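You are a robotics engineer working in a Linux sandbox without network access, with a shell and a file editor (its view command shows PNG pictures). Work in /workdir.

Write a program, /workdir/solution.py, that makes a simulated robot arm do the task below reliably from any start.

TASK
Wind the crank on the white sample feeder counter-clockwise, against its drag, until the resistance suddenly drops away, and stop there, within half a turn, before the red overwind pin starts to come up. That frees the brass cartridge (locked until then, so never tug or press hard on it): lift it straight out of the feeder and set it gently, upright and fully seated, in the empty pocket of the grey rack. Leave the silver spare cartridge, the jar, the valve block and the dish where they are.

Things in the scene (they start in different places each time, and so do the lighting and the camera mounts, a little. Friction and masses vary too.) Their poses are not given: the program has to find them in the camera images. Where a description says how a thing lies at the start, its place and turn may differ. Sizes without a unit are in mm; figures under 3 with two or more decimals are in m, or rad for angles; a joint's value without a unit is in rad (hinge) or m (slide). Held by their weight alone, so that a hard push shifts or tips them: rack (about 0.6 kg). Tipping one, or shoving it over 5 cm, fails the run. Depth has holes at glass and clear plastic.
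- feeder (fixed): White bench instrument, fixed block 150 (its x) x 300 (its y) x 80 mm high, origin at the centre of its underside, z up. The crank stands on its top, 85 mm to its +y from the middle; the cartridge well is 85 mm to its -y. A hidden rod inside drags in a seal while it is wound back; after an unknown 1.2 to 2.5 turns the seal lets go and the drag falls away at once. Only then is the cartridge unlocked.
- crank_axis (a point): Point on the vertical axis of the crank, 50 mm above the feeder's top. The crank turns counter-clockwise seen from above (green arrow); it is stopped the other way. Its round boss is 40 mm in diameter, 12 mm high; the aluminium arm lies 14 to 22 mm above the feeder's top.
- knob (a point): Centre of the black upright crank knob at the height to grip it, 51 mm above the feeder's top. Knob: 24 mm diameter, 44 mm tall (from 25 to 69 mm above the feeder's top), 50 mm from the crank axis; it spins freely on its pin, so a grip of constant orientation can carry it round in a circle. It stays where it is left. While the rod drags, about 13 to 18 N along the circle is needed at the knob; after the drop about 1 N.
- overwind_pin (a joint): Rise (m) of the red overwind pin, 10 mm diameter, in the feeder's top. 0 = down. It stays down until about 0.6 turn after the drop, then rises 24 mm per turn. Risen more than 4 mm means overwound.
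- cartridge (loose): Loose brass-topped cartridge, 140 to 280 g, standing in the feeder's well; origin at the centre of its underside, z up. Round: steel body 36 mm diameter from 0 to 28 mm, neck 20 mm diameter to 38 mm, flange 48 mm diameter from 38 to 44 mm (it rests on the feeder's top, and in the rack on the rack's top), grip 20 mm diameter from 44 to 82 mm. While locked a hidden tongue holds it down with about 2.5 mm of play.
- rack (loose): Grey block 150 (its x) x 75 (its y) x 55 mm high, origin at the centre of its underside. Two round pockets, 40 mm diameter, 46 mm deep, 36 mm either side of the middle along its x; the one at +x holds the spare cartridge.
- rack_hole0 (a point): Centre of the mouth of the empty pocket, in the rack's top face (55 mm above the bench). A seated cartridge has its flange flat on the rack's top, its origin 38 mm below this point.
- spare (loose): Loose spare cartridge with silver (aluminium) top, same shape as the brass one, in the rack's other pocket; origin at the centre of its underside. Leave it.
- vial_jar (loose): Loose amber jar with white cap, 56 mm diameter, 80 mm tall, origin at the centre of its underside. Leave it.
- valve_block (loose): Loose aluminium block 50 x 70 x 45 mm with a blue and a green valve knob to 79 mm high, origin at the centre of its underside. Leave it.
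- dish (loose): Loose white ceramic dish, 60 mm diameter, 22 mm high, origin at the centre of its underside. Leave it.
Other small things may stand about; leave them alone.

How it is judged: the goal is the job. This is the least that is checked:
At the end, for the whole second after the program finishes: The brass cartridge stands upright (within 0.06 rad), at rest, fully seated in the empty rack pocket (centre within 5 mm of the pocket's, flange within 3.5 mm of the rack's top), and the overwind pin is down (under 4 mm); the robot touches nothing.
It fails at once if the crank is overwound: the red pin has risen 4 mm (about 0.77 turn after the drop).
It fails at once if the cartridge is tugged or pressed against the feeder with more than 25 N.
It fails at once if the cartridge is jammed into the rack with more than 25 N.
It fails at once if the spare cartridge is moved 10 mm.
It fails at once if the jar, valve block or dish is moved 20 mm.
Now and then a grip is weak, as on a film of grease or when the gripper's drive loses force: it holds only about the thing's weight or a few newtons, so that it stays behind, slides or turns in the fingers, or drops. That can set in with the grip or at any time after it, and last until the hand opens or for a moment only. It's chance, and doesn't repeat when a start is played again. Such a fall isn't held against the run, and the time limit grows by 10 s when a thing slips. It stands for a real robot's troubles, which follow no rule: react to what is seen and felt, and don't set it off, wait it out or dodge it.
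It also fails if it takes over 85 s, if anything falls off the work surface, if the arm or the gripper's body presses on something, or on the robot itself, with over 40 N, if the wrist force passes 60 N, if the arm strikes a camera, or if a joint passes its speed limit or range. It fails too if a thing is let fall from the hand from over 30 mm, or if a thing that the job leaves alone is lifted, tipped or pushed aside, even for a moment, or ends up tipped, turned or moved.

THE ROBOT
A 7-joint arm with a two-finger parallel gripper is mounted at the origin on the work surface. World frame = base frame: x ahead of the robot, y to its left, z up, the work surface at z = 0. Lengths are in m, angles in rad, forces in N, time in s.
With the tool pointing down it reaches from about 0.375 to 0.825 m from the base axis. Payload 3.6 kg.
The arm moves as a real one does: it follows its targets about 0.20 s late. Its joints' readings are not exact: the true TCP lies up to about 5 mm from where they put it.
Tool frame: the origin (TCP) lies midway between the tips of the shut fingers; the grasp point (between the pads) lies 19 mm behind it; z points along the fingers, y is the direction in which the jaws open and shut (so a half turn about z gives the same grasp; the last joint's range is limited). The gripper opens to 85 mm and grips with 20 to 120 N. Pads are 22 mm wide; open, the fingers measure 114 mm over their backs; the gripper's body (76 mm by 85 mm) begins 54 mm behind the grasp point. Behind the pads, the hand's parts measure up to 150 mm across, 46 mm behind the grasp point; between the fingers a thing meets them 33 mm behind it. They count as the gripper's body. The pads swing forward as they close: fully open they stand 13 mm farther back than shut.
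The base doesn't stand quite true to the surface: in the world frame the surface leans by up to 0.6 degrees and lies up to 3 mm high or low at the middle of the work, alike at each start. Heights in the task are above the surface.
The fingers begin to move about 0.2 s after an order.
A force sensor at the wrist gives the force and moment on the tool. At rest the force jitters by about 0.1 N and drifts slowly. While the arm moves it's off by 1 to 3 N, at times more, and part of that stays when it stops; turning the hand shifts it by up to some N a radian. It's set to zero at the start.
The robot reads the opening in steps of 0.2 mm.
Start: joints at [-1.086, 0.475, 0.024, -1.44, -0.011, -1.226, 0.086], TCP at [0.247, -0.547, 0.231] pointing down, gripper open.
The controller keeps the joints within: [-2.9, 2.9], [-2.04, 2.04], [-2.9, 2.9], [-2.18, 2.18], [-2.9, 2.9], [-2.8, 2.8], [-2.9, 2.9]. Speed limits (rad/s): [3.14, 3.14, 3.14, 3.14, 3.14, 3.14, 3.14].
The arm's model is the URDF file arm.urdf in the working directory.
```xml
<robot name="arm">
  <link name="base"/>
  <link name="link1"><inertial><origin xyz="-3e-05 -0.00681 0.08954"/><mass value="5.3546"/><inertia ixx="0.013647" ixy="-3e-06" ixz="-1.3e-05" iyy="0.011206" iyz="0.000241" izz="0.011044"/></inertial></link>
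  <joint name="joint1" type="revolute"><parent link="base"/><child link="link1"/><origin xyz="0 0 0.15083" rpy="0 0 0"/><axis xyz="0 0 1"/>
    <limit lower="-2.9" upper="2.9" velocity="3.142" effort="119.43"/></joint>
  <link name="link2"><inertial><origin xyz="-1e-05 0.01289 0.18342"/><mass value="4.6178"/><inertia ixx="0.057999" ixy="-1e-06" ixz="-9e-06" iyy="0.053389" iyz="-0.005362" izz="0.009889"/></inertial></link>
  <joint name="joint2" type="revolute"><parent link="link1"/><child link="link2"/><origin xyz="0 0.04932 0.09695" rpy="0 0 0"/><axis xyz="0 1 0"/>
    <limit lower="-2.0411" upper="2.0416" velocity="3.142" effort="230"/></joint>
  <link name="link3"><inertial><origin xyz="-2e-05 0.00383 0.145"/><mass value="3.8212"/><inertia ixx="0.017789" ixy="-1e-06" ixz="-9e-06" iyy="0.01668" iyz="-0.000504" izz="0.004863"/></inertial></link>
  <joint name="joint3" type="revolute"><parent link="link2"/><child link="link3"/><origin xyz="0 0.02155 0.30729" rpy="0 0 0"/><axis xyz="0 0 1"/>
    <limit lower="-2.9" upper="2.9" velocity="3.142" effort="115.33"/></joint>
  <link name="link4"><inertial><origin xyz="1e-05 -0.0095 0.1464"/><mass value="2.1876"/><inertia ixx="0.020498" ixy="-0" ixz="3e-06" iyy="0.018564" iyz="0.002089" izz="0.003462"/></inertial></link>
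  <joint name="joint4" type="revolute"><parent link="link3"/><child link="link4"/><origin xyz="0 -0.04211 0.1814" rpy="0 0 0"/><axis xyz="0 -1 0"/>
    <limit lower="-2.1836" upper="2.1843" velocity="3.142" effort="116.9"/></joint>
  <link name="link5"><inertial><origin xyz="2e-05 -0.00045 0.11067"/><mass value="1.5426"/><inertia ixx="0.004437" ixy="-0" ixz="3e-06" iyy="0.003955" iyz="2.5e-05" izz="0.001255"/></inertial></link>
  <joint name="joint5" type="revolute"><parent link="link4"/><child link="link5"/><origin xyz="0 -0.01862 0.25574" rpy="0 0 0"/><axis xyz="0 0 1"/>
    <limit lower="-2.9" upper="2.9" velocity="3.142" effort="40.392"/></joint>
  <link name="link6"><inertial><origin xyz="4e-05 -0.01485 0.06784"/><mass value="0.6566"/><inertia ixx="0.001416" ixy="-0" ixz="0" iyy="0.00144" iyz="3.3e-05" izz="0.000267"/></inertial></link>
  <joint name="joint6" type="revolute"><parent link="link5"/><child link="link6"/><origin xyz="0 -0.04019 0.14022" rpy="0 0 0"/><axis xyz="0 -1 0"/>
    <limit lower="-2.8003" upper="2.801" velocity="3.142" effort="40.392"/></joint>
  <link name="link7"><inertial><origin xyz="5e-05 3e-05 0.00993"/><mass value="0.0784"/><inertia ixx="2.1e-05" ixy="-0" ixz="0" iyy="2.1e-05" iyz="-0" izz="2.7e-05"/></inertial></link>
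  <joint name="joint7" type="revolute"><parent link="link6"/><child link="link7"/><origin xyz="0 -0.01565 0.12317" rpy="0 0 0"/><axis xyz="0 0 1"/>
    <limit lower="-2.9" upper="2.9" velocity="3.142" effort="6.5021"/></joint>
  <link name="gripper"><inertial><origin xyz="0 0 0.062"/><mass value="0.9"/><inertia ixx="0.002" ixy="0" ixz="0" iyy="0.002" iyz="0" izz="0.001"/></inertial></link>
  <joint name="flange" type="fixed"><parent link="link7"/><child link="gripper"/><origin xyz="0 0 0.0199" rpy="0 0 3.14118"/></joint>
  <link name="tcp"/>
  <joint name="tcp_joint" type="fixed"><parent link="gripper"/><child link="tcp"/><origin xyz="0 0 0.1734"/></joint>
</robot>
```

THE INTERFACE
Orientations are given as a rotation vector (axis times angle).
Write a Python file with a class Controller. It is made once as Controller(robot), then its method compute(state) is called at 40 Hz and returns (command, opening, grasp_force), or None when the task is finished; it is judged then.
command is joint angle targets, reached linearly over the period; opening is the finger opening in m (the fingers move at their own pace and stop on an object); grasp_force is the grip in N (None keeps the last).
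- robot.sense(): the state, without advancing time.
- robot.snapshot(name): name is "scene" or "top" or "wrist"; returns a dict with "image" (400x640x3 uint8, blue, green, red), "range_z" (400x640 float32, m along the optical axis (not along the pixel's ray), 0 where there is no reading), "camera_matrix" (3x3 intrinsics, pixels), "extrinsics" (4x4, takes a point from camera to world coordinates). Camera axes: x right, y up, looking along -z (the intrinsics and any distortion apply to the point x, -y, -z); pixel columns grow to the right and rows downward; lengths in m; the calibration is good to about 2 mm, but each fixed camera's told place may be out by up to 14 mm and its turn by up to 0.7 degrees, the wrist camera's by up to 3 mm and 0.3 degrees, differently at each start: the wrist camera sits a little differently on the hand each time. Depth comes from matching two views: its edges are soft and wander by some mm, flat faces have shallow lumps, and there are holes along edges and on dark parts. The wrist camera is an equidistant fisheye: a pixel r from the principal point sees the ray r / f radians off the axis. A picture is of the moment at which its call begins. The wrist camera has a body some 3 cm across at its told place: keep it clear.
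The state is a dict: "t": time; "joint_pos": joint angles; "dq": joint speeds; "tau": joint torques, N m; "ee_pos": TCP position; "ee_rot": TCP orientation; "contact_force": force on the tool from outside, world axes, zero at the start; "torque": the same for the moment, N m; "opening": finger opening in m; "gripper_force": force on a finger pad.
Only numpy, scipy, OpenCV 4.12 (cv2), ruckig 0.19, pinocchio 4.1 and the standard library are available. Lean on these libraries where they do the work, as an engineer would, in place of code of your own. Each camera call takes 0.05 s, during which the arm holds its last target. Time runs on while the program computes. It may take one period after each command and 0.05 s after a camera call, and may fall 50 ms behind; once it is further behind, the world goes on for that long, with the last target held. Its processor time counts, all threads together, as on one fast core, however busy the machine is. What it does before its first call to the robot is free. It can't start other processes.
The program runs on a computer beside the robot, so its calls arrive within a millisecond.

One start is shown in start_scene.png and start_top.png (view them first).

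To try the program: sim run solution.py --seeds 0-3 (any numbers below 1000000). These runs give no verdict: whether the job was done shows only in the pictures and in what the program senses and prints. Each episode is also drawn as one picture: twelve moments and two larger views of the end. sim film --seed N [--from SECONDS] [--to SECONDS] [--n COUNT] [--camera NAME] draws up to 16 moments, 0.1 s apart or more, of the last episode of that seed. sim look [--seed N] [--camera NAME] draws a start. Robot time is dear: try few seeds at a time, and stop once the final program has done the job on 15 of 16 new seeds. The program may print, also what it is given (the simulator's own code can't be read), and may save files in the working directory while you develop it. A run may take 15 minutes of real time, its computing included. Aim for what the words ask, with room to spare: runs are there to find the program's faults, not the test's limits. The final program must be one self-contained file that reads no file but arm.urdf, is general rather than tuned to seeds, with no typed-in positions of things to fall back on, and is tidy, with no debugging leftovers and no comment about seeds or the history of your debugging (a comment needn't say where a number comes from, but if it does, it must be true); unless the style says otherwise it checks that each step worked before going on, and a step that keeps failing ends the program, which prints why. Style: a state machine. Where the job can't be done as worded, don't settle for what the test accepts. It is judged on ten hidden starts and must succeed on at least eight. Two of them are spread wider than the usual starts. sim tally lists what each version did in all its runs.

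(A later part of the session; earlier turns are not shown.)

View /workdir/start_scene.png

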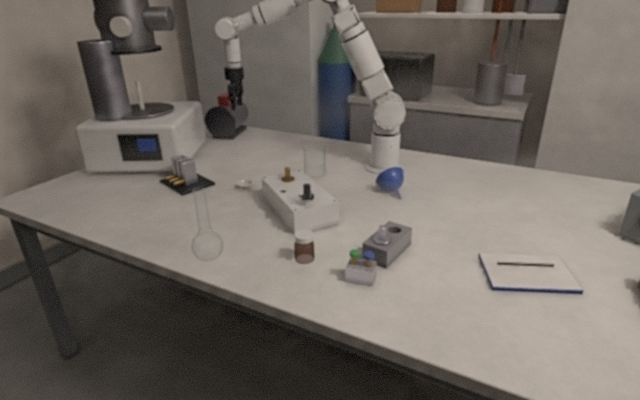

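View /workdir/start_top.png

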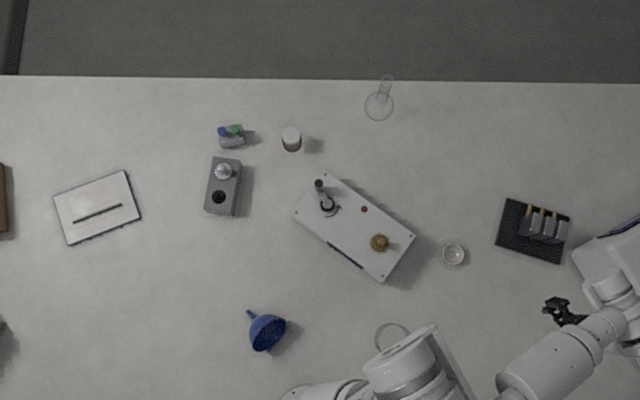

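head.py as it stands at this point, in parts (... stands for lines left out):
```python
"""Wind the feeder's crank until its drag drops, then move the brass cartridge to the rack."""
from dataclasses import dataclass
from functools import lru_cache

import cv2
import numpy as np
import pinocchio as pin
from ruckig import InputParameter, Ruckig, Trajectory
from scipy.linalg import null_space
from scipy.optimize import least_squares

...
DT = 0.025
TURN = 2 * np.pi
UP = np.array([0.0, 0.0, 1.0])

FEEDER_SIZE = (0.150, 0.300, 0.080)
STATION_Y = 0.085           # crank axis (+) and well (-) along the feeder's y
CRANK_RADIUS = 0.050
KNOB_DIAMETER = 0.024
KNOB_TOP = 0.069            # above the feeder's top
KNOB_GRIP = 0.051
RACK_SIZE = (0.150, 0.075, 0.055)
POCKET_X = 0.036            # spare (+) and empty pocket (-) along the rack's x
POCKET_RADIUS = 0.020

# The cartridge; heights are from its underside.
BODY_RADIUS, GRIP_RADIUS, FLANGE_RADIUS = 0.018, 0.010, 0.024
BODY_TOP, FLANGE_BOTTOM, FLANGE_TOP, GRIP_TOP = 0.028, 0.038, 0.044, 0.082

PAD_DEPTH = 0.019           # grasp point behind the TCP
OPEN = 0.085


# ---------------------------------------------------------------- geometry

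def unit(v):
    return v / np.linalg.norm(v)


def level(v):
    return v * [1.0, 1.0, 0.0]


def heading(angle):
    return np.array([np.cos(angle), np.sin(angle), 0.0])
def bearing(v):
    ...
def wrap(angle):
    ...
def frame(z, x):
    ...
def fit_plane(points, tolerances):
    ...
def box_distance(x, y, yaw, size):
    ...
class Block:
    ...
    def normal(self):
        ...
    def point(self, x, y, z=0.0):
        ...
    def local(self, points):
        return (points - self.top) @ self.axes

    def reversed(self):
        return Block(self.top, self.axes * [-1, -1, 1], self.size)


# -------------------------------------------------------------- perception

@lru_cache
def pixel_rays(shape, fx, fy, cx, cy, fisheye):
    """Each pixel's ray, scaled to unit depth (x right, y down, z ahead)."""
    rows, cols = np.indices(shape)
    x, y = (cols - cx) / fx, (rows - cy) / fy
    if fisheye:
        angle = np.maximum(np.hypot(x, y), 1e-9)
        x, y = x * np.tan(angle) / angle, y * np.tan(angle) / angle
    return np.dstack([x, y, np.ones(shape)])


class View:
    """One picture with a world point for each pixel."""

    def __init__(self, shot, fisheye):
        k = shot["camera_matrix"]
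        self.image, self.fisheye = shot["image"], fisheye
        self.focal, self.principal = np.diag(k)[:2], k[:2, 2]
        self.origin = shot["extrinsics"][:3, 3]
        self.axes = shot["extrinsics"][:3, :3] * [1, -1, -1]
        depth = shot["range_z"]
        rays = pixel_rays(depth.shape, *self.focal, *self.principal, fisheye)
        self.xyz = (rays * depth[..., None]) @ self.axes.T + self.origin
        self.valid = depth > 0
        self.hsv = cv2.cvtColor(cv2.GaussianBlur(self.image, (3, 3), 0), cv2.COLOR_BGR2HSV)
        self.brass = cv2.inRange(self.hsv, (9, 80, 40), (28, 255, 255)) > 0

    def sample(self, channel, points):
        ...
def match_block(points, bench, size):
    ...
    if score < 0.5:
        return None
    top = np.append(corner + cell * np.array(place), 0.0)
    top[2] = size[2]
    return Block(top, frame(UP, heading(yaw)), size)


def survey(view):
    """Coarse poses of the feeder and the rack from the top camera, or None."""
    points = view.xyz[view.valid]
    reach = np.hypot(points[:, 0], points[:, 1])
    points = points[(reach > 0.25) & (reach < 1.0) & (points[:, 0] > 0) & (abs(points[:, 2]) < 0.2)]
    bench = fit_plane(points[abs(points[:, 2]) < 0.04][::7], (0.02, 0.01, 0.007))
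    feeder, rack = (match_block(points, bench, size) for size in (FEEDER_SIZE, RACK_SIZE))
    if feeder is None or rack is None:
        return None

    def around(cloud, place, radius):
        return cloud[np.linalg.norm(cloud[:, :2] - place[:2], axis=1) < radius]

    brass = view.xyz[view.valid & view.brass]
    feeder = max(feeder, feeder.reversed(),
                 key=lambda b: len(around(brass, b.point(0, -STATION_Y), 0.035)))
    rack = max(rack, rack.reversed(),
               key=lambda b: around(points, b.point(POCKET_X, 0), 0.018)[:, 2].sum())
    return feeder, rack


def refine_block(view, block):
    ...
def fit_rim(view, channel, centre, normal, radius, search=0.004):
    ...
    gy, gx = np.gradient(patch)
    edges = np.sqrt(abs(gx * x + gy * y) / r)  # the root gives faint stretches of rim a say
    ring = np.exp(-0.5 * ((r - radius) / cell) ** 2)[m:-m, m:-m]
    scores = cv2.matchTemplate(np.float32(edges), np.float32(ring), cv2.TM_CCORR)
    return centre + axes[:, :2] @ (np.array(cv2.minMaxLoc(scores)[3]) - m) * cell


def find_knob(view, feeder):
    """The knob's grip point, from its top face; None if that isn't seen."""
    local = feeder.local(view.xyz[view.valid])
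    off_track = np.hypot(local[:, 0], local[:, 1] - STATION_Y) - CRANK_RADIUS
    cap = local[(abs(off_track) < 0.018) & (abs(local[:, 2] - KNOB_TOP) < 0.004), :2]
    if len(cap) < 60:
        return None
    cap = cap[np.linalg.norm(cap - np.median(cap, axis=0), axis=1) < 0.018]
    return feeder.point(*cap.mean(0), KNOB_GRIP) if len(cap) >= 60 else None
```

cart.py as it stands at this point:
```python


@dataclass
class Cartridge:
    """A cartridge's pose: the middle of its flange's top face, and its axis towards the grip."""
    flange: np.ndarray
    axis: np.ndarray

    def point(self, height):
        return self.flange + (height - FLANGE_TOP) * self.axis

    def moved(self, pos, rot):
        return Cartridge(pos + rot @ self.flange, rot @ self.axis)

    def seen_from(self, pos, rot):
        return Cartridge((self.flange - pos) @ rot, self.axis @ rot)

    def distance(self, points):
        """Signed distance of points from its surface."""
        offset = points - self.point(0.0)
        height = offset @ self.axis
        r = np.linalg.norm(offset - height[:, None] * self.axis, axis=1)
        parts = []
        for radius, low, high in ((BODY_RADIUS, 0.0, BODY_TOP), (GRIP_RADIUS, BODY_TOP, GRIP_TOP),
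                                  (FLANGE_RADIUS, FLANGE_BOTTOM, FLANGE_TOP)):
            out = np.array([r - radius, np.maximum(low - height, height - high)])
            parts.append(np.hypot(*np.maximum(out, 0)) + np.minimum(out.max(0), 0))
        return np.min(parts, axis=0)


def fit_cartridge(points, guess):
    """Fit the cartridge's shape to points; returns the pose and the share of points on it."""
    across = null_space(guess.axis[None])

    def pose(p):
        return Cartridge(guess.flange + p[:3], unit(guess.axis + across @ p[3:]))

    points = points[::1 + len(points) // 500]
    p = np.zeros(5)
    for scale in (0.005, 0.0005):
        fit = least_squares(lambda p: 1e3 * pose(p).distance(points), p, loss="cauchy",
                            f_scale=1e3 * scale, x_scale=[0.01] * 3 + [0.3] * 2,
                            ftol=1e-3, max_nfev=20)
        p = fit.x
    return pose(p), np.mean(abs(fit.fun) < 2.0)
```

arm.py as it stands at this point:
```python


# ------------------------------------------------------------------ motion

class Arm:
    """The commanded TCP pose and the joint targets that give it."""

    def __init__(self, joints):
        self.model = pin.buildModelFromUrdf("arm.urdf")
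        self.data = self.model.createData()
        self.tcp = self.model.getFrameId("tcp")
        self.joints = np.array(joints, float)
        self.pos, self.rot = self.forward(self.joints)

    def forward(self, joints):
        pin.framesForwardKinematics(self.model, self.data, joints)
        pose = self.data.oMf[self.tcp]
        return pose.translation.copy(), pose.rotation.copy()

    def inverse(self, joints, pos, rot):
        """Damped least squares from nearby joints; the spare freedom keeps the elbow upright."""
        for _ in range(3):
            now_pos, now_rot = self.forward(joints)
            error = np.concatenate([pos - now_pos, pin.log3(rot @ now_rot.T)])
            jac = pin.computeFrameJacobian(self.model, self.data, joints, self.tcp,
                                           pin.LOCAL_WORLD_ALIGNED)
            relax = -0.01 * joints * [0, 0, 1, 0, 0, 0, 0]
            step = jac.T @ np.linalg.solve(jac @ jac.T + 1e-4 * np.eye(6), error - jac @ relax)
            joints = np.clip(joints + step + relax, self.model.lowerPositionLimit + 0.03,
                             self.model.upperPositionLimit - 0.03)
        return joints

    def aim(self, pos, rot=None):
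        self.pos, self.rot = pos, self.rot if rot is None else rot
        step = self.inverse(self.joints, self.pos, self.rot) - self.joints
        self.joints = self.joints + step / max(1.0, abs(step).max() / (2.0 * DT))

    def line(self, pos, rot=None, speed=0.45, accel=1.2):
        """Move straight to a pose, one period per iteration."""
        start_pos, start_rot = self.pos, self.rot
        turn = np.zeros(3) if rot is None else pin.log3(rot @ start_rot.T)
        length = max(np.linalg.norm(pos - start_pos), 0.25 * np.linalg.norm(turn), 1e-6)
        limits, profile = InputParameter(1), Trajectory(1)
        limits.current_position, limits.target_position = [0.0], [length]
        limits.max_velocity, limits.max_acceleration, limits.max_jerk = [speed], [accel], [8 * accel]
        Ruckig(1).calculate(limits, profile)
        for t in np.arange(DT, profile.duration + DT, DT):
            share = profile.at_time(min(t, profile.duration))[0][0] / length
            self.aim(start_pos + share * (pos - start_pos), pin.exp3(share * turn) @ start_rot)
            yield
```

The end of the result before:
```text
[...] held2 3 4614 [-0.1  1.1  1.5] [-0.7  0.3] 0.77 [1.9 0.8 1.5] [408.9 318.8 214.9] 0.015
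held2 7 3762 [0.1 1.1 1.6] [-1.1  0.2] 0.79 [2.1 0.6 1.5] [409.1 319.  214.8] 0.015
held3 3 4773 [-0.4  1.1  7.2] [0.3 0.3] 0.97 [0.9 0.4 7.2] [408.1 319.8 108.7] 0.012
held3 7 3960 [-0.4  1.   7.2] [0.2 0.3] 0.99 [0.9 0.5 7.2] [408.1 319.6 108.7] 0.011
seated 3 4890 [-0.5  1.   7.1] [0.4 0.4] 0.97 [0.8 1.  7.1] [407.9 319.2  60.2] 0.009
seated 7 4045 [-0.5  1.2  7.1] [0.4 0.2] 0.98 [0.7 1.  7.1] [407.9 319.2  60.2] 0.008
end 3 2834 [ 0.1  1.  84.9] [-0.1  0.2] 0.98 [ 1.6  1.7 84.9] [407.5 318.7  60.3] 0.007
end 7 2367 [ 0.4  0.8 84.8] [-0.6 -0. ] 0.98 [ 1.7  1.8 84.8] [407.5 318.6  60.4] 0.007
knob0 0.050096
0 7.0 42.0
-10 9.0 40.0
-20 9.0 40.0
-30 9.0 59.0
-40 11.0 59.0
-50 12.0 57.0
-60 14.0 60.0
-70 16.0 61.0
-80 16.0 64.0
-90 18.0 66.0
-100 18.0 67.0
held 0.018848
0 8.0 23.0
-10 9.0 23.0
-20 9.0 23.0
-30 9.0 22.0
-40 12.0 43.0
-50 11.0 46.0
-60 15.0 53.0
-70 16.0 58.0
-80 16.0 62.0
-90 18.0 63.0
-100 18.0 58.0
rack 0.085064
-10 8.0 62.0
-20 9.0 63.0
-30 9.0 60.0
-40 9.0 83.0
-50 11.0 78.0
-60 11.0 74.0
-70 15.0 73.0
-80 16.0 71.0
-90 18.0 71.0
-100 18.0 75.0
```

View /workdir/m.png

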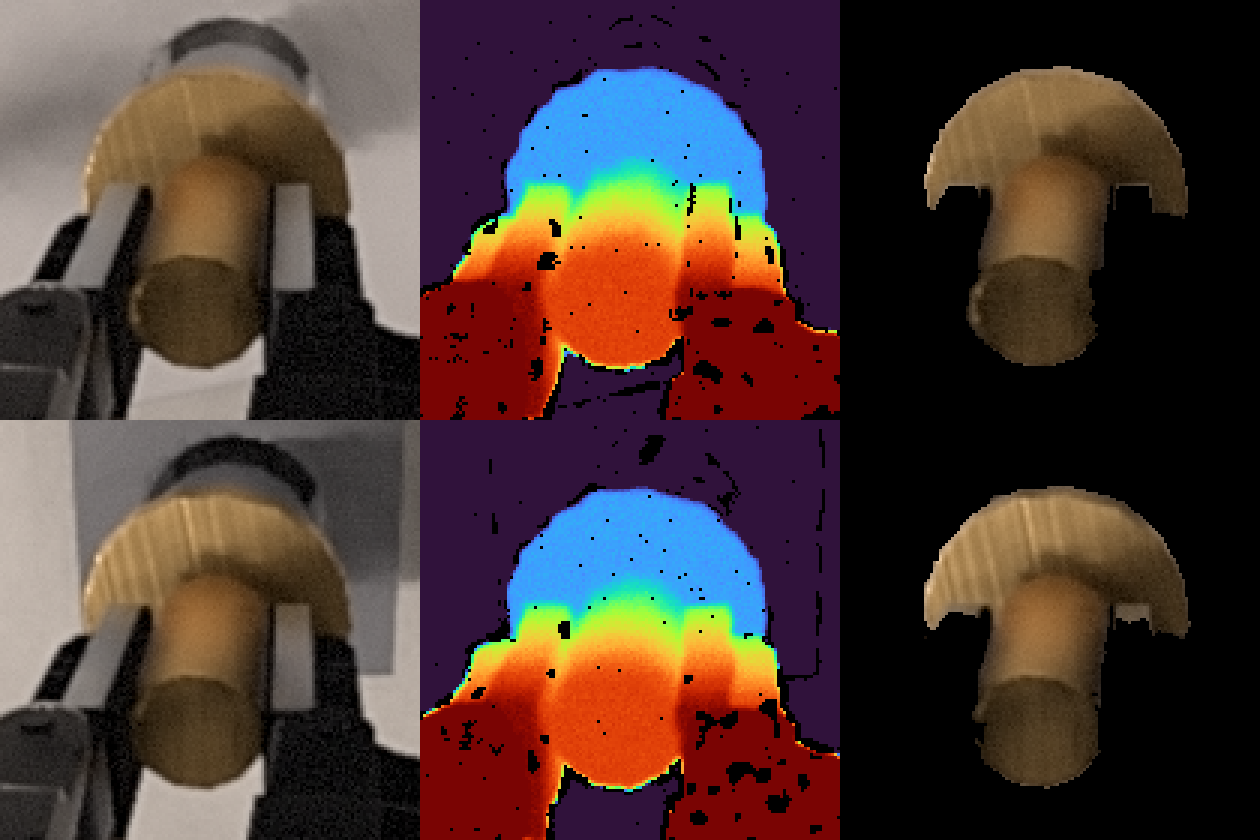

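```bash
cd /workdir; python3 - <<'E'
h=open('head.py').read()
h=h.replace('''        self.hsv = cv2.cvtColor(cv2.GaussianBlur(self.image, (3, 3), 0), cv2.COLOR_BGR2HSV)
        self.brass = cv2.inRange(self.hsv, (9, 80, 40), (28, 255, 255)) > 0
''','''        self.hsv = cv2.cvtColor(white_balanced(shot["image"]), cv2.COLOR_BGR2HSV)
        self.brass = cv2.inRange(self.hsv, (9, 60, 35), (30, 255, 255)) > 0
''').replace('''        self.image, self.fisheye = shot["image"], fisheye
''','''        self.fisheye = fisheye
''').replace('''class View:''','''def white_balanced(image):
    """The image, lightly smoothed, with its brighter half made grey on average."""
    pixels = image[::8, ::8].reshape(-1, 3).astype(float)
    light = np.median(pixels[pixels.sum(1) >= np.median(pixels.sum(1))], axis=0)
    return cv2.transform(cv2.GaussianBlur(image, (3, 3), 0), np.diag(light.mean() / light))


class View:''').replace('''PAD_DEPTH = 0.019           # grasp point behind the TCP
OPEN = 0.085
''','''PAD_DEPTH = 0.019           # grasp point behind the TCP
OPEN, KNOB_OPENING, CARTRIDGE_OPENING = 0.085, 0.050, 0.038
KNOB_FORCE, CARTRIDGE_FORCE = 80.0, 50.0
HOVER = 0.100               # TCP above the feeder's top for looking and travelling

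WIND_RATE = 1.4             # rad/s
DROP_WINDOW = 0.16 * TURN   # the drag must stay low over most of this arc to count as dropped
DROP_SHARE = 0.45           # "low", as a share of the drag over the first turn
MOST_WINDING = 2.85 * TURN
''').replace("KNOB_GRIP = 0.051\n","KNOB_GRIP = 0.051\nCRANK_ARM_TOP = 0.022\n").replace("from dataclasses","from collections import Counter\nfrom dataclasses")
c=open('cart.py').read()
cls,fit=c.split("def fit_cartridge")
h=h.replace('''

# -------------------------------------------------------------- perception''',cls.rstrip()+'''


# -------------------------------------------------------------- perception''')
h+='''

def pin_height(view, feeder):
    """Height of the red pin's top above the feeder's; None if it isn't seen."""
    hue, saturation, value = cv2.split(view.hsv)
    red = ((hue < 5) | (hue > 172)) & (saturation > 110) & (value > 60)
    local = feeder.local(view.xyz[view.valid & red])
    local = local[(box_distance(local[:, 0], local[:, 1], 0.0, feeder.size) < -0.005)
                  & (abs(local[:, 1]) < STATION_Y - 0.035) & (abs(local[:, 2]) < 0.02)]
    return np.median(local[:, 2]) if len(local) > 40 else None


def fit_cartridge(points, guess):
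    """Fit the cartridge's shape to points; returns the share of them on it, and the pose."""
    across = null_space(guess.axis[None])

    def pose(p):
        return Cartridge(guess.flange + p[:3], unit(guess.axis + across @ p[3:]))

    def solve(start, scale_mm):
        return least_squares(lambda p: 1e3 * pose(p).distance(points), start, loss="cauchy",
                             f_scale=scale_mm, x_scale=[0.01] * 3 + [0.3] * 2,
                             ftol=1e-3, max_nfev=15)

    points = points[::1 + len(points) // 400]
    rough = solve(np.zeros(5), 3.0).x
    # The flange's two faces are easily mixed up, so try one thickness further down too.
    lower = rough - np.append((FLANGE_TOP - FLANGE_BOTTOM) * pose(rough).axis, [0, 0])
    fit = min(solve(rough, 0.5), solve(lower, 0.5), key=lambda f: f.cost)
    return np.mean(abs(fit.fun) < 2.0), pose(fit.x)


def brass_patches(view):
    """Point sets of the brass-coloured patches that are about the cartridge's size."""
    core = cv2.erode(np.uint8(view.brass), np.ones((3, 3)))
    count, labels, stats, _ = cv2.connectedComponentsWithStats(cv2.dilate(core, np.ones((7, 7))))
    seen = (core > 0) & view.valid
    cloud, labels = view.xyz[seen], labels[seen]
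    for label in range(1, count):
        points = cloud[labels == label]
        if len(points) < 120:
            continue
        spread = np.linalg.norm(points - np.median(points, axis=0), axis=1)
        if 0.018 < np.quantile(spread, 0.9) < 0.055:
            yield points[spread < 0.06]


def find_cartridge(view, expected, reach, any_way_up):
    """The brass cartridge's pose within reach of where it's expected; None if it isn't seen."""
    patches = [(np.median(points, axis=0), points) for points in brass_patches(view)]
    patches.sort(key=lambda patch: np.linalg.norm(patch[0] - expected.flange))
    for middle, points in patches:
        if np.linalg.norm(middle - expected.flange) > reach:
            break
        share, pose = fit_cartridge(points, Cartridge(middle, expected.axis))
        if any_way_up and (share < 0.85 or pose.axis[2] < 0.9):
            axes = [UP] + [heading(angle) for angle in np.arange(0, TURN, TURN / 6)]
            fits = [fit_cartridge(points, Cartridge(middle - 0.012 * UP, axis)) for axis in axes]
            share, pose = max(fits + [(share, pose)], key=lambda fit: fit[0])
        if share > 0.7:
            if unit(view.origin - pose.flange) @ pose.axis > 0.8:
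                pose.flange = fit_rim(view, view.hsv[..., 1], pose.flange, pose.axis,
                                      FLANGE_RADIUS, search=0.002)
            return pose
    return None
'''
h=h.replace("count, labels, stats, _ = cv2.connectedComponentsWithStats(","count, labels = cv2.connectedComponents(")
open('solution.py','w').write(h)
E
cat >> solution.py <<'E'


# ------------------------------------------------------------------ motion

def progress(length, speed, accel):
    """Shares (0 to 1) of a jerk-limited move, one for each control period."""
    length = max(length, 1e-6)
    limits, profile = InputParameter(1), Trajectory(1)
    limits.current_position, limits.target_position = [0.0], [length]
    limits.max_velocity, limits.max_acceleration, limits.max_jerk = [speed], [accel], [8 * accel]
    Ruckig(1).calculate(limits, profile)
    for t in np.arange(DT, profile.duration + DT, DT):
        yield profile.at_time(min(t, profile.duration))[0][0] / length


class Arm:
    """The commanded TCP pose and the joint targets that give it."""

    def __init__(self, joints):
        self.model = pin.buildModelFromUrdf("arm.urdf")
        self.data = self.model.createData()
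        self.tcp = self.model.getFrameId("tcp")
        self.limits = self.model.upperPositionLimit - 0.04
        self.posture = self.joints = np.array(joints, float)
        self.pos, self.rot = self.forward(self.joints)

    def forward(self, joints):
        pin.framesForwardKinematics(self.model, self.data, joints)
        pose = self.data.oMf[self.tcp]
        return pose.translation.copy(), pose.rotation.copy()

    def step_towards(self, joints, pos, rot, most):
        """One damped least-squares step; the spare freedom keeps the elbow upright."""
        now_pos, now_rot = self.forward(joints)
        error = np.concatenate([pos - now_pos, pin.log3(rot @ now_rot.T)])
        jac = pin.computeFrameJacobian(self.model, self.data, joints, self.tcp,
                                       pin.LOCAL_WORLD_ALIGNED)
        step = -0.005 * joints * [0, 0, 1, 0, 0, 0, 0]
        step += jac.T @ np.linalg.solve(jac @ jac.T + 1e-4 * np.eye(6), error - jac @ step)
        return np.clip(joints + step / max(1.0, abs(step).max() / most), -self.limits, self.limits)

    def solve(self, pos, rot):
        """Elbow-up joints for a pose; None if it's out of reach."""
        joints = self.posture.copy()
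        joints[0] = bearing(pos)
        joints[6] = wrap(bearing(pos) - bearing(rot[:, 1]) - TURN / 4)
        for _ in range(40):
            joints = self.step_towards(joints, pos, rot, 0.15)
        got_pos, got_rot = self.forward(joints)
        reached = np.allclose(got_pos, pos, atol=2e-4) and np.allclose(got_rot, rot, atol=2e-3)
        return joints if reached and (abs(joints) < self.limits - 0.01).all() else None

    def aim(self, pos, rot=None):
        """Command a pose close to the last one."""
        self.pos, self.rot = pos, self.rot if rot is None else rot
        for _ in range(3):
            self.joints = self.step_towards(self.joints, self.pos, self.rot, 0.7 * DT)

    def line(self, pos, rot=None, speed=0.3):
        """Move straight to a pose."""
        start_pos, start_rot = self.pos, self.rot
        turn = np.zeros(3) if rot is None else pin.log3(rot @ start_rot.T)
        length = max(np.linalg.norm(pos - start_pos), 0.25 * np.linalg.norm(turn))
        for share in progress(length, speed, 1.0):
            self.aim(start_pos + share * (pos - start_pos), pin.exp3(share * turn) @ start_rot)
            yield

    def swing(self, goal):
        """Move to other joint angles; the wrist joints may turn faster than the rest."""
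        start = self.joints
        for share in progress(max(abs(goal - start) / [1, 1, 1, 1, 2, 2, 2]), 0.9, 2.0):
            self.joints = start + share * (goal - start)
            self.pos, self.rot = self.forward(self.joints)
            yield


def hand_clearance(pos, rot, camera, obstacles):
    """Distance from the hand, opened for the cartridge, to all but a few stray obstacle points."""
    finger = CARTRIDGE_OPENING / 2 + 0.007
    boxes = [([0, finger, -0.02], [0.011, 0.007, 0.02]),
             ([0, -finger, -0.02], [0.011, 0.007, 0.02]),
             ([0, 0, -0.07], [0.02, 0.066, 0.034]),
             ([0, 0, -0.223], [0.043, 0.043, 0.15]),
             (camera, [0.02, 0.02, 0.02])]
    local = (obstacles - pos) @ rot
    distances = np.min([(abs(local - middle) - half).max(1) for middle, half in boxes], axis=0)
    return np.partition(distances, 4)[4]


def cartridge_grips(cartridge, ahead):
    """TCP poses that take the cartridge by its grip, the preferred ones first."""
    axis = cartridge.axis
    if axis[2] > 0.75:
        for yaw in np.radians([0, 30, -30, 60, -60, 90, -90]):
            yield cartridge.point(FLANGE_TOP + 0.007), frame(-axis, pin.exp3(yaw * UP) @ ahead)
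        return
    for roll in np.radians([0, 20, -20, 35, -35]):
        side = pin.exp3(roll * axis) @ unit(np.cross(axis, UP))
        for slant in np.radians([50, 65, 35, 80]):
            back = pin.exp3(slant * side) @ axis
            for jaws in (side, -side):
                yield (cartridge.point(FLANGE_TOP + 0.022) - 0.011 * back,
                       frame(-back, np.cross(back, jaws)))


# ----------------------------------------------------------- state machine

class GiveUp(Exception):
    """The job can't go on; the message says why."""


class Controller:
    """State machine. A state is a generator: it yields once a period and returns the next state.

    survey > find_knob > grip_knob > wind > check_wound > find_pocket > find_cartridge
    > grip_cartridge > lift > carry > insert > release > find_cartridge (seen seated: the end)

    A failed check leads back to an earlier state or to a recovery state: release_knob,
    still_locked, put_back, dropped, search, stand_up, realign.
    """

    TRIES = 4

    def __init__(self, robot):
        self.robot = robot
        self.sensed = robot.sense()
        self.arm = Arm(self.sensed["joint_pos"])
        self.opening, self.grip_force = OPEN, CARTRIDGE_FORCE
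        self.force_zero = np.zeros(3)
        self.setbacks = Counter()

        self.feeder = self.rack = self.pocket = None
        self.upright = None         # the hand's usual orientation
        self.camera = None          # the wrist camera's place in the tool frame
        self.pin_down = None        # the pin's height before winding
        self.crank_start = self.crank_angle = None
        self.drags = []             # (angle wound, force against the winding)
        self.cartridge = None       # pose in the world, as last known
        self.held = None            # its pose in the tool frame
        self.obstacles = None       # points around it

        self.machine = self.run()

    def compute(self, state):
        self.sensed = state
        try:
            next(self.machine)
        except StopIteration:
            return None
        return self.arm.joints, self.opening, self.grip_force

    def run(self):
        state = self.survey
        try:
            while state is not None:
                state = yield from state()
            print("Done: the cartridge is seated in the rack.")
        except GiveUp as reason:
            print(f"Gave up in {state.__name__}: {reason}.")

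    def setback(self, reason, next_state, tries=TRIES):
        """Go on to next_state after a failed check, unless that check keeps failing."""
        self.setbacks[reason] += 1
        if self.setbacks[reason] >= tries:
            raise GiveUp(f"{reason} ({tries} times)")
        print(f"{self.sensed['t']:.1f} s: {reason}; next: {next_state.__name__}")
        return next_state

    # ---- states: the crank

    def survey(self):
        found = find_blocks(View(self.robot.snapshot("top"), fisheye=False))
        yield
        if found is None:
            return self.setback("the feeder or the rack isn't seen from above", self.survey)
        self.feeder, self.rack = found
        along_rack = self.rack.axes[:, 0]
        self.upright = frame(-UP, along_rack * np.copysign(1, along_rack @ self.feeder.top))
        return self.find_knob

    def find_knob(self):
        view = yield from self.look_down(self.feeder.point(0, 0.7 * STATION_Y), HOVER + 0.03)
        self.feeder = (feeder := refine_block(view, self.feeder)) or self.feeder
        angle = feeder and knob_angle(view, feeder)
        if angle is None:
            return self.setback("the feeder or its knob isn't seen from the wrist", self.find_knob)
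        if self.crank_start is None:
            self.crank_start = self.crank_angle = angle
            self.pin_down = pin_height(view, feeder)
            self.upright = frame(-feeder.normal, self.upright[:, 0])
        self.crank_angle += wrap(angle - self.crank_angle)
        self.cartridge = self.seated_at(feeder.point(0, -STATION_Y))
        return self.grip_knob

    def grip_knob(self):
        self.opening = KNOB_OPENING
        yield from self.arm.line(self.knob(HOVER - 0.01), self.upright)
        yield from self.tare()
        if not (yield from self.guarded(self.knob(KNOB_GRIP - PAD_DEPTH), 0.08, 10.0)):
            return self.setback("the fingers met something at the knob", self.release_knob)
        if not (yield from self.close_on(KNOB_DIAMETER, KNOB_FORCE)):
            return self.setback("no firm grip on the knob", self.release_knob)
        return self.wind

    def wind(self):
        """Carry the knob round, correcting the circle's centre from how the hand is guided."""
        axes, normal = self.feeder.axes, self.feeder.normal
        centre = seen_centre = self.feeder.point(0, STATION_Y, KNOB_GRIP - PAD_DEPTH)
        lead = gripped_at = self.crank_angle
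        rate = 0.0
        while True:
            rate = min(rate + 2.5 * DT, WIND_RATE)
            lead += rate * DT
            self.arm.aim(centre + CRANK_RADIUS * axes @ heading(lead))
            yield
            spoke = (self.sensed["ee_pos"] - centre) @ axes
            self.crank_angle += wrap(bearing(spoke) - self.crank_angle)
            outward = axes @ heading(self.crank_angle)
            stretch = np.hypot(*spoke[:2]) - CRANK_RADIUS
            centre = centre + DT * (outward * (1.5 * stretch + 1e-4 * self.force @ outward)
                                    + normal * (1.5e-4 * self.force @ normal))
            if not self.firmly_holding(KNOB_DIAMETER) or np.linalg.norm(centre - seen_centre) > 0.009:
                self.halt()
                return self.setback("the knob slipped", self.release_knob, tries=6)
            if np.linalg.norm(self.force) > 42.0 or lead - self.crank_angle > 1.2:
                self.halt()
                return self.setback("the crank resists too much", self.release_knob)
            wound = self.crank_angle - self.crank_start
            self.drags.append((wound, self.force @ np.cross(outward, normal)))
            if self.crank_angle - gripped_at > DROP_WINDOW and self.drag_has_dropped():
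                return self.check_wound
            if wound > MOST_WINDING:
                yield from self.let_go(KNOB_OPENING)
                raise GiveUp("the drag never dropped")

    def check_wound(self):
        """A lost knob feels like the drop too, so see that the knob really came along."""
        yield from self.wait(0.35)
        self.crank_angle += wrap(bearing(self.feeder.local(self.sensed["ee_pos"])
                                         - [0, STATION_Y, 0]) - self.crank_angle)
        yield from self.let_go(KNOB_OPENING)
        view = yield from self.look()
        angle, pin_now = knob_angle(view, self.feeder), pin_height(view, self.feeder)
        if None not in (pin_now, self.pin_down) and pin_now - self.pin_down > 0.004:
            raise GiveUp("the overwind pin is up")
        if angle is not None and abs(wrap(angle - self.crank_angle)) > 0.5:
            return self.setback("the knob stayed behind", self.find_knob)
        return self.find_pocket

    def release_knob(self):
        yield from self.let_go(KNOB_OPENING)
        return self.find_knob

    # ---- states: the cartridge

    def find_pocket(self):
        view = yield from self.look_down(self.rack.point(-POCKET_X, 0))
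        if not self.update_pocket(view):
            return self.setback("the rack isn't seen from the wrist", self.find_pocket)
        return self.find_cartridge

    def find_cartridge(self):
        expected = self.cartridge
        view = yield from self.look_down(expected.flange)
        found = cartridge_pose(view, expected, reach=0.25, any_way_up=True)
        if found is None:
            return self.setback("the cartridge isn't where it was expected", self.search)
        self.cartridge = found
        standing = found.axis @ self.feeder.normal > np.cos(0.05)
        if np.linalg.norm(level(found.flange - expected.flange)) > (0.03 if standing else 0.004):
            return self.setback("the cartridge has moved", self.find_cartridge, tries=12)
        if standing:
            found.axis = self.feeder.normal
        if np.linalg.norm(found.flange - self.pocket) < 0.06:
            self.update_pocket(view)
            off = (found.flange - self.seated_at(self.pocket).flange) @ self.rack.axes
            if standing and np.hypot(*off[:2]) < 0.005 and abs(off[2]) < 0.002:
                return None
        points = view.xyz[::2, ::2][view.valid[::2, ::2]]
        self.obstacles = points[(points[:, 2] < self.arm.pos[2] - 0.02)
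                                & (np.linalg.norm(points - found.flange, axis=1) < 0.3)
                                & (found.distance(points) > 0.008)]
        return self.grip_cartridge

    def grip_cartridge(self):
        pos, rot, approach = self.choose_grip()
        self.opening = CARTRIDGE_OPENING
        if not np.allclose(rot, self.arm.rot, atol=0.1):
            yield from self.travel(self.above(approach, HOVER + 0.02), rot)
        yield from self.arm.line(approach, rot)
        yield from self.tare()
        if not (yield from self.guarded(pos, 0.06, 6.0)):
            return self.setback("the fingers met something at the cartridge", self.release)
        if not (yield from self.close_on(2 * GRIP_RADIUS, CARTRIDGE_FORCE)):
            return self.setback("no firm grip on the cartridge", self.release)
        self.held = self.cartridge.seen_from(pos, rot)
        if not self.look_in_hand():
            return self.setback("the cartridge isn't seen in the fingers", self.release)
        return self.lift

    def lift(self):
        """Creep through the lock's play, then lift clear and see that the grip has held."""
        gripped = self.held
        out = self.cartridge.axis if self.cartridge.axis[2] > 0.9 else UP
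        for rise, speed in ((0.008, 0.005), (FLANGE_BOTTOM, 0.05)):
            if not (yield from self.guarded(self.arm.pos + rise * out, speed, 8.0, along=-out)):
                if np.linalg.norm(self.cartridge.flange - self.feeder.point(0, -STATION_Y)) < 0.012:
                    return self.still_locked
                return self.setback("the cartridge is caught", self.release)
        yield from self.wait(0.15)
        if not self.look_in_hand():
            return self.setback("the cartridge slipped out on lifting", self.release)
        if gripped.axis[2] > -0.9:
            return self.stand_up
        if (np.linalg.norm(self.held.flange - gripped.flange) > 0.003
                or not self.firmly_holding(2 * GRIP_RADIUS)):
            return self.setback("the cartridge slides in the fingers", self.put_back)
        return self.carry

    def carry(self):
        seat = self.seated_at(self.pocket)
        start, goal = self.arm.pos, self.hand_pose_for(seat, self.upright)[0]
        path = np.linspace(start, goal, 50)
        over_knob = np.linalg.norm(level(path - self.knob(0)), axis=1).min() < 0.06
        height = (KNOB_TOP if over_knob else CRANK_ARM_TOP) + 0.028 + self.held.point(0)[2]
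        for pos, rot in ((self.above(start, height), None), (self.above(goal, height), self.upright)):
            if not (yield from self.while_holding(self.arm.line(pos, rot))):
                return self.dropped
        yield from self.wait(0.1)
        return self.insert

    def insert(self):
        gap = yield from self.lower_to(self.seated_at(self.pocket))
        if gap is None:
            return self.dropped
        if gap > 0.004:
            return self.setback("the cartridge won't go into the pocket", self.realign)
        return self.release

    def release(self):
        yield from self.let_go(CARTRIDGE_OPENING)
        return self.find_cartridge

    # ---- states: recovery

    def still_locked(self):
        yield from self.let_go(CARTRIDGE_OPENING)
        return self.setback("the cartridge is still locked", self.find_knob, tries=2)

    def put_back(self):
        yield from self.lower_to(self.cartridge)
        return self.release

    def realign(self):
        """Back out, step aside to see the pocket past the cartridge, and come over it again."""
        over = self.arm.pos + 0.04 * UP
        for pos in (over, over - 0.04 * self.upright[:, 0]):
            yield from self.arm.line(pos)
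        self.update_pocket((yield from self.look()))
        yield from self.arm.line(over)
        return self.insert

    def dropped(self):
        self.cartridge = self.held.moved(*self.hand)
        yield from self.let_go(CARTRIDGE_OPENING)
        return self.setback("the cartridge fell from the fingers", self.find_pocket)

    def search(self):
        middle = (self.feeder.top + self.rack.top) / 2
        ring = [middle + 0.2 * heading(angle) for angle in np.arange(0, TURN, TURN / 4)]
        for place in [self.cartridge.flange, *ring, self.feeder.point(0, -2 * STATION_Y)]:
            view = yield from self.look_down(place, 2 * HOVER)
            found = cartridge_pose(view, self.cartridge, reach=1.0, any_way_up=True)
            if found is not None:
                self.cartridge = found
                return self.find_cartridge
        raise GiveUp("the cartridge is nowhere to be seen")

    def stand_up(self):
        """Stand a cartridge that was picked up lying on the clear middle of the feeder's top."""
        seat = Cartridge(self.feeder.point(-0.025, -0.02, FLANGE_TOP), self.feeder.normal)
        knob = np.linspace(self.knob(0), self.knob(KNOB_TOP), 70)
        righted = self.hand_pose_for(seat, self.arm.rot)[1]
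        options = []
        for yaw in np.arange(0, TURN, TURN / 16):
            pos, rot = self.hand_pose_for(seat, pin.exp3(yaw * UP) @ righted)
            joints = self.arm.solve(self.above(pos, HOVER + 0.05), rot)
            if (joints is not None and self.arm.solve(pos, rot) is not None
                    and hand_clearance(pos, rot, self.camera, knob) > KNOB_DIAMETER):
                options.append(joints)
        if not options:
            yield from self.put_back()
            raise GiveUp("the arm can't reach a pose that stands the cartridge up")
        joints = min(options, key=lambda q: np.linalg.norm(q - self.arm.joints))
        for motion in (self.arm.line(self.above(self.arm.pos, HOVER + 0.05)), self.arm.swing(joints)):
            if not (yield from self.while_holding(motion)):
                return self.dropped
        if (yield from self.lower_to(seat)) is None:
            return self.dropped
        return self.release

    # ---- places

    def above(self, place, height):
        """The point over a place at a height above the feeder's top."""
        return np.append(place[:2], self.feeder.top[2] + height)

    def knob(self, height):
        x, y, _ = CRANK_RADIUS * heading(self.crank_angle)
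        return self.feeder.point(x, STATION_Y + y, height)

    def seated_at(self, mouth):
        normal = self.feeder.normal
        return Cartridge(mouth + (FLANGE_TOP - FLANGE_BOTTOM) * normal, normal)

    def hand_pose_for(self, seat, near):
        """The TCP pose, turned least from near, that puts the held cartridge at seat."""
        rot = pin.Quaternion.FromTwoVectors(near @ self.held.axis, seat.axis).matrix() @ near
        return seat.flange - rot @ self.held.flange, rot

    def choose_grip(self):
        """The first reachable grip with room around the hand, or else the roomiest."""
        best, best_room = None, -0.001
        for pos, rot in cartridge_grips(self.cartridge, self.upright[:, 0]):
            approach = pos - 0.045 * rot[:, 2]
            way = (pos, approach, self.above(approach, HOVER + 0.02))
            if any(self.arm.solve(p, rot) is None for p in way):
                continue
            room = min(hand_clearance(p, rot, self.camera, self.obstacles) for p in way[:2])
            if room > best_room:
                best, best_room = (pos, rot, approach), room
            if room > 0.006:
                break
        if best is None:
            raise GiveUp("the hand can't get at the cartridge")
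        return best

    # ---- sensing

    @property
    def hand(self):
        return self.sensed["ee_pos"], pin.exp3(self.sensed["ee_rot"])

    @property
    def force(self):
        return self.sensed["contact_force"] - self.force_zero

    def holding(self, diameter):
        return -0.004 < self.sensed["opening"] - diameter < 0.003

    def firmly_holding(self, diameter):
        return self.holding(diameter) and self.sensed["gripper_force"] > 0.4 * self.grip_force

    def drag_has_dropped(self):
        wound, drag = np.transpose(self.drags)
        if wound[-1] < TURN:
            return False
        recent = drag[wound > wound[-1] - DROP_WINDOW]
        return np.quantile(recent, 0.75) < DROP_SHARE * np.median(drag[wound < TURN])

    def wrist_view(self):
        self.sensed = self.robot.sense()
        view = View(self.robot.snapshot("wrist"), fisheye=True)
        pos, rot = self.hand
        self.camera = (view.origin - pos) @ rot
        return view

    def look(self):
        yield from self.wait(0.45)
        return self.wrist_view()

    def look_down(self, place, height=HOVER):
        """Bring the wrist camera over a place, or as near as the arm reaches, and look."""
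        self.opening = OPEN
        pos = level(place - 0.035 * self.upright[:, 0])
        pos = unit(pos) * np.clip(np.linalg.norm(pos), 0.39, 0.76)
        yield from self.travel(self.above(pos, height), self.upright)
        return (yield from self.look())

    def look_in_hand(self):
        """Measure how the cartridge sits in the fingers; False if it isn't there."""
        if not self.holding(2 * GRIP_RADIUS):
            return False
        view = self.wrist_view()
        found = cartridge_pose(view, self.held.moved(*self.hand), reach=0.05, any_way_up=False)
        if found is not None:
            self.held = found.seen_from(*self.hand)
        return found is not None

    def update_pocket(self, view):
        """Place the pocket by the rack's outline and, if nothing covers it, by its own rim."""
        rack = refine_block(view, self.rack)
        if rack is None:
            return False
        self.rack, self.pocket = rack, rack.point(-POCKET_X, 0)
        rim = np.array([[self.pocket + POCKET_RADIUS * heading(a) for a in np.linspace(0, TURN, 24)]])
        if view.sample(view.brass, rim).mean() < 0.1:
            self.pocket = fit_rim(view, view.hsv[..., 2], self.pocket, rack.normal, POCKET_RADIUS)
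        return True

    # ---- actions

    def wait(self, seconds):
        for _ in range(round(seconds / DT)):
            yield

    def tare(self):
        """Let the arm come to rest and zero the force there."""
        yield from self.wait(0.2)
        readings = []
        for _ in self.wait(0.1):
            yield
            readings.append(self.sensed["contact_force"])
        self.force_zero = np.mean(readings, axis=0)

    def halt(self):
        """Take the target back to where the lagging arm is, so that it stops pushing on."""
        pos = self.sensed["ee_pos"].copy()
        for _ in self.wait(0.15):
            self.arm.aim(pos)
            yield

    def travel(self, pos, rot):
        joints = self.arm.solve(pos, rot)
        if joints is None:
            raise GiveUp(f"{np.round(pos, 3)} is out of reach")
        yield from self.arm.swing(joints)

    def guarded(self, pos, speed, limit, along=None):
        """Move straight to pos; halt and return False if the force, or its part along, passes limit."""
        for _ in self.arm.line(pos, speed=speed):
            yield
            if (np.linalg.norm(self.force) if along is None else self.force @ along) > limit:
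                yield from self.halt()
                return False
        return True

    def while_holding(self, motion):
        """Run a motion; break it off and return False if the cartridge leaves the fingers."""
        for _ in motion:
            yield
            if not self.holding(2 * GRIP_RADIUS):
                return False
        return True

    def close_on(self, diameter, force):
        yield from self.tare()
        self.opening, self.grip_force = 0.0, force
        yield from self.wait(0.65)
        return self.firmly_holding(diameter)

    def let_go(self, opening):
        """Open the fingers, draw them back along themselves and rise to travelling height."""
        self.opening = opening
        for _ in self.wait(1.5):
            yield
            if self.sensed["opening"] > opening - 0.002:
                break
        else:
            raise GiveUp("the fingers don't open")
        if self.arm.rot[2, 2] > -0.99:
            yield from self.arm.line(self.arm.pos - 0.045 * self.arm.rot[:, 2])
        yield from self.arm.line(np.maximum(self.arm.pos, self.above(self.arm.pos, HOVER)))

    def lower_to(self, seat):
        """Lower the cartridge onto seat until it touches; returns the gap left, None if it's lost."""
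        if not self.look_in_hand():
            return None
        pos, rot = self.hand_pose_for(seat, self.arm.rot)
        entry = pos + (FLANGE_BOTTOM + 0.006) * seat.axis
        if not (yield from self.while_holding(self.arm.line(entry, rot, speed=0.2))):
            return None
        yield from self.tare()
        for tick in count():
            if tick % 12 == 0:
                self.look_in_hand()
            if not self.holding(2 * GRIP_RADIUS):
                return None
            gap = (self.held.moved(self.arm.pos, rot).flange - seat.flange) @ seat.axis
            if self.force @ seat.axis > 3.0 or np.linalg.norm(self.force) > 8.0 or gap < -0.003:
                break
            # Slow where it may touch: at a pocket's mouth, and at the end.
            speed = 0.003 if gap < 0.002 else 0.006 if abs(gap - FLANGE_BOTTOM) < 0.003 else 0.025
            sideways = level(self.force - np.clip(self.force, -1.5, 1.5))
            self.arm.aim(self.arm.pos + DT * (6e-4 * sideways - speed * seat.axis))
            yield
        yield from self.halt()
        self.look_in_hand()
        self.cartridge = self.held.moved(*self.hand)
        return (self.cartridge.flange - seat.flange) @ seat.axis
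E
python3 - <<'E'
s=open('/workdir/solution.py').read()
s=s.replace("def survey(view):","def find_blocks(view):").replace("def find_cartridge(view, expected","def cartridge_pose(view, expected")
s=s.replace('''def find_knob(view, feeder):
    """The knob's grip point, from its top face; None if that isn't seen."""''','''def knob_angle(view, feeder):
    """The crank's angle on the feeder, from the knob's top face; None if that isn't seen."""''')
s=s.replace("return feeder.point(*cap.mean(0), KNOB_GRIP) if","return bearing(cap.mean(0) - [0, STATION_Y]) if")
s=s.replace("from functools import lru_cache\n","from functools import lru_cache\nfrom itertools import count\n")
s=s.replace("count, labels = cv2","total, labels = cv2").replace("range(1, count)","range(1, total)")
s=s.replace("                self.halt()\n","                yield from self.halt()\n")
open('/workdir/solution.py','w').write(s)
E
cat > devtail.py <<'E'


# ======== dev harness
import pickle
np.set_printoptions(precision=1,suppress=True,linewidth=170)
_C=Controller
class _R:
    def __init__(s,r): s.r=r;s.shots=[];s.ph=''
    def sense(s): return s.r.sense()
    def snapshot(s,n):
        st=s.r.sense();d=s.r.snapshot(n);s.shots.append((n,s.ph,d,st));return d
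STATES='survey find_knob grip_knob wind check_wound release_knob find_pocket find_cartridge grip_cartridge lift carry insert release still_locked put_back realign dropped search stand_up'.split()
class Controller(_C):
    def __init__(s,robot):
        s.log=[];s.ph='';s.trace=[]
        for n in STATES: setattr(s,n,s.wrap(n,getattr(s,n)))
        super().__init__(_R(robot))
    def wrap(s,n,f):
        def g():
            s.ph=s.robot.ph=n;s.t0=s.sensed['t'];i=len(s.log)
            r=yield from f()
            F=np.array([l[3] for l in s.log[i:]] or [np.zeros(3)]);x=''
            if n in('wind','grip_knob','grip_cartridge','lift','insert','put_back','stand_up','release','still_locked'): x='[%.0fN]'%np.linalg.norm(F,axis=1).max()
            if n=='check_wound':
                w,d=np.transpose(s.drags);m=np.median(d[w<TURN]);k=np.nonzero(d>.6*m)[0][-1]
                print(' drag %.1f (p5 %.1f) after %.1f; drop at %.2f, stop +%.2f turn'%(m,np.quantile(d[30:k],.05),np.median(d[k:]),w[k]/TURN,(s.crank_angle-s.crank_start-w[k])/TURN),'pin',s.pin_down and round(s.pin_down*1e3,1),round(1e3*(pin_height(View(s.robot.shots[-1][2],True),s.feeder) or -1),1))
            if n in('grip_cartridge','lift','insert','stand_up') and s.held: x+=str(s.held.flange*1e3)
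            if r is None: print(' final off',(s.cartridge.flange-s.seated_at(s.pocket).flange)*1e3,'rack moved',(s.rack.top-s.rack0)*1e3)
            if n=='find_pocket' and not hasattr(s,'rack0'): s.rack0=s.rack.top
            s.trace.append('%s@%.1f%s'%(n,s.t0,x));return r
        g.__name__=n;return g
    def fault(s,out): return out
    def compute(s,st):
        s.log.append((st,s.arm.pos.copy(),s.ph,st['contact_force']-s.force_zero))
        out=super().compute(st)
        if out is None or (st['t']>83 and not hasattr(s,'dumped')):
            s.dumped=1;i=int(s.robot.shots[0][2]['image'].sum())%10**5
            print(' id',i,' '.join(s.trace))
            pickle.dump((s.robot.shots,s.log),open('data/r_%d.pkl'%i,'wb'))
        return out and s.fault(out)
E
cat solution.py devtail.py > dev.py; sim run dev.py --seeds 1-4
```

```text
seed 1: ran (36.41 s, 0.33 s of it while the program computed)
  peaks (forces smoothed over 0.04 s; joint_speed as a share of its limit): {'wrist_N': 23.92, 'joint_speed': 0.3}
  printed:
     drag 9.1 (p5 6.8) after 0.7; drop at 1.68, stop +0.17 turn pin None -1000.0
     final off [-1.6 -0.   0.1] rack moved [-0.2  0.4  0.1]
    Done: the cartridge is seated in the rack.
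     id 76889 survey@0.0 find_knob@0.3 grip_knob@2.8[18N] wind@5.7[24N] check_wound@14.3 find_pocket@16.2 find_cartridge@17.9 grip_cartridge@19.9[6N][ 0.9 -1.9  6.5] lift@22.8[6N][ 0.6 -1.9  6.6] carry@25.6 insert@28.3[5N][ 1.3 -1.8  6.6] release@32.8[6N] find_cartridge@34.0
seed 2: ran (38.08 s, 0.38 s of it while the program computed)
  peaks (forces smoothed over 0.04 s; joint_speed as a share of its limit): {'wrist_N': 24.47, 'joint_speed': 0.3}
  printed:
     drag 8.9 (p5 7.5) after -1.7; drop at 2.02, stop +0.18 turn pin 2.9 3.0
     final off [-0.7 -1.7  0.1] rack moved [-0.2 -0.1 -0.1]
    Done: the cartridge is seated in the rack.
     id 45301 survey@0.0 find_knob@0.4 grip_knob@2.8[7N] wind@5.8[25N] check_wound@15.9 find_pocket@17.7 find_cartridge@19.2 grip_cartridge@21.0[7N][0.7 0.4 6.9] lift@23.9[6N][0.7 0.  6.9] carry@26.7 insert@29.4[4N][1.1 0.8 7. ] release@34.4[5N] find_cartridge@35.6
seed 3: ran (36.75 s, 0.33 s of it while the program computed)
  peaks (forces smoothed over 0.04 s; joint_speed as a share of its limit): {'wrist_N': 23.08, 'joint_speed': 0.3}
  printed:
     drag 8.9 (p5 7.5) after -0.3; drop at 1.68, stop +0.17 turn pin 2.9 3.1
     final off [-0.4 -0.3 -0.1] rack moved [ 0.1 -0.3 -0. ]
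    Done: the cartridge is seated in the rack.
     id 87062 survey@0.0 find_knob@0.3 grip_knob@2.7[7N] wind@5.6[24N] check_wound@14.2 find_pocket@16.1 find_cartridge@17.7 grip_cartridge@19.6[5N][0.6 0.  6.9] lift@22.4[5N][ 0.2 -0.2  7. ] carry@25.2 insert@28.0[5N][0.7 0.4 7. ] release@33.1[4N] find_cartridge@34.3
seed 4: ran (44.52 s, 0.34 s of it while the program computed)
  peaks (forces smoothed over 0.04 s; joint_speed as a share of its limit): {'wrist_N': 24.47, 'joint_speed': 0.3}
  printed:
     drag 9.2 (p5 7.2) after 0.7; drop at 1.61, stop +0.18 turn pin None -1000.0
    25.3 s: the cartridge slipped out on lifting; next: release
     final off [-0.1 -0.7 -0.3] rack moved [-0.4  0.1  0. ]
    Done: the cartridge is seated in the rack.
     id 43714 survey@0.0 find_knob@0.3 grip_knob@2.6[7N] wind@5.6[25N] check_wound@13.9 find_pocket@15.7 find_cartridge@17.6 grip_cartridge@19.7[5N][ 0.6 -0.   6.8] lift@22.5[3N][ 0.6 -0.   6.8] release@25.3[1N] find_cartridge@26.3 grip_cartridge@27.4[5N][0.4 0.2 6.9] lift@30.2[4N][ 0.  -0.2  7. ] carry@33.0 insert@36.0[5N][0.7 0.1 7. ] release@40.9[4N] find_cartridge@42.1
seed 1 drawn, picture: /workdir/pics/film_10_1.png
seed 2 drawn, picture: /workdir/pics/film_10_2.png
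seed 3 drawn, picture: /workdir/pics/film_10_3.png
seed 4 drawn, picture: /workdir/pics/film_10_4.png
4 run
```

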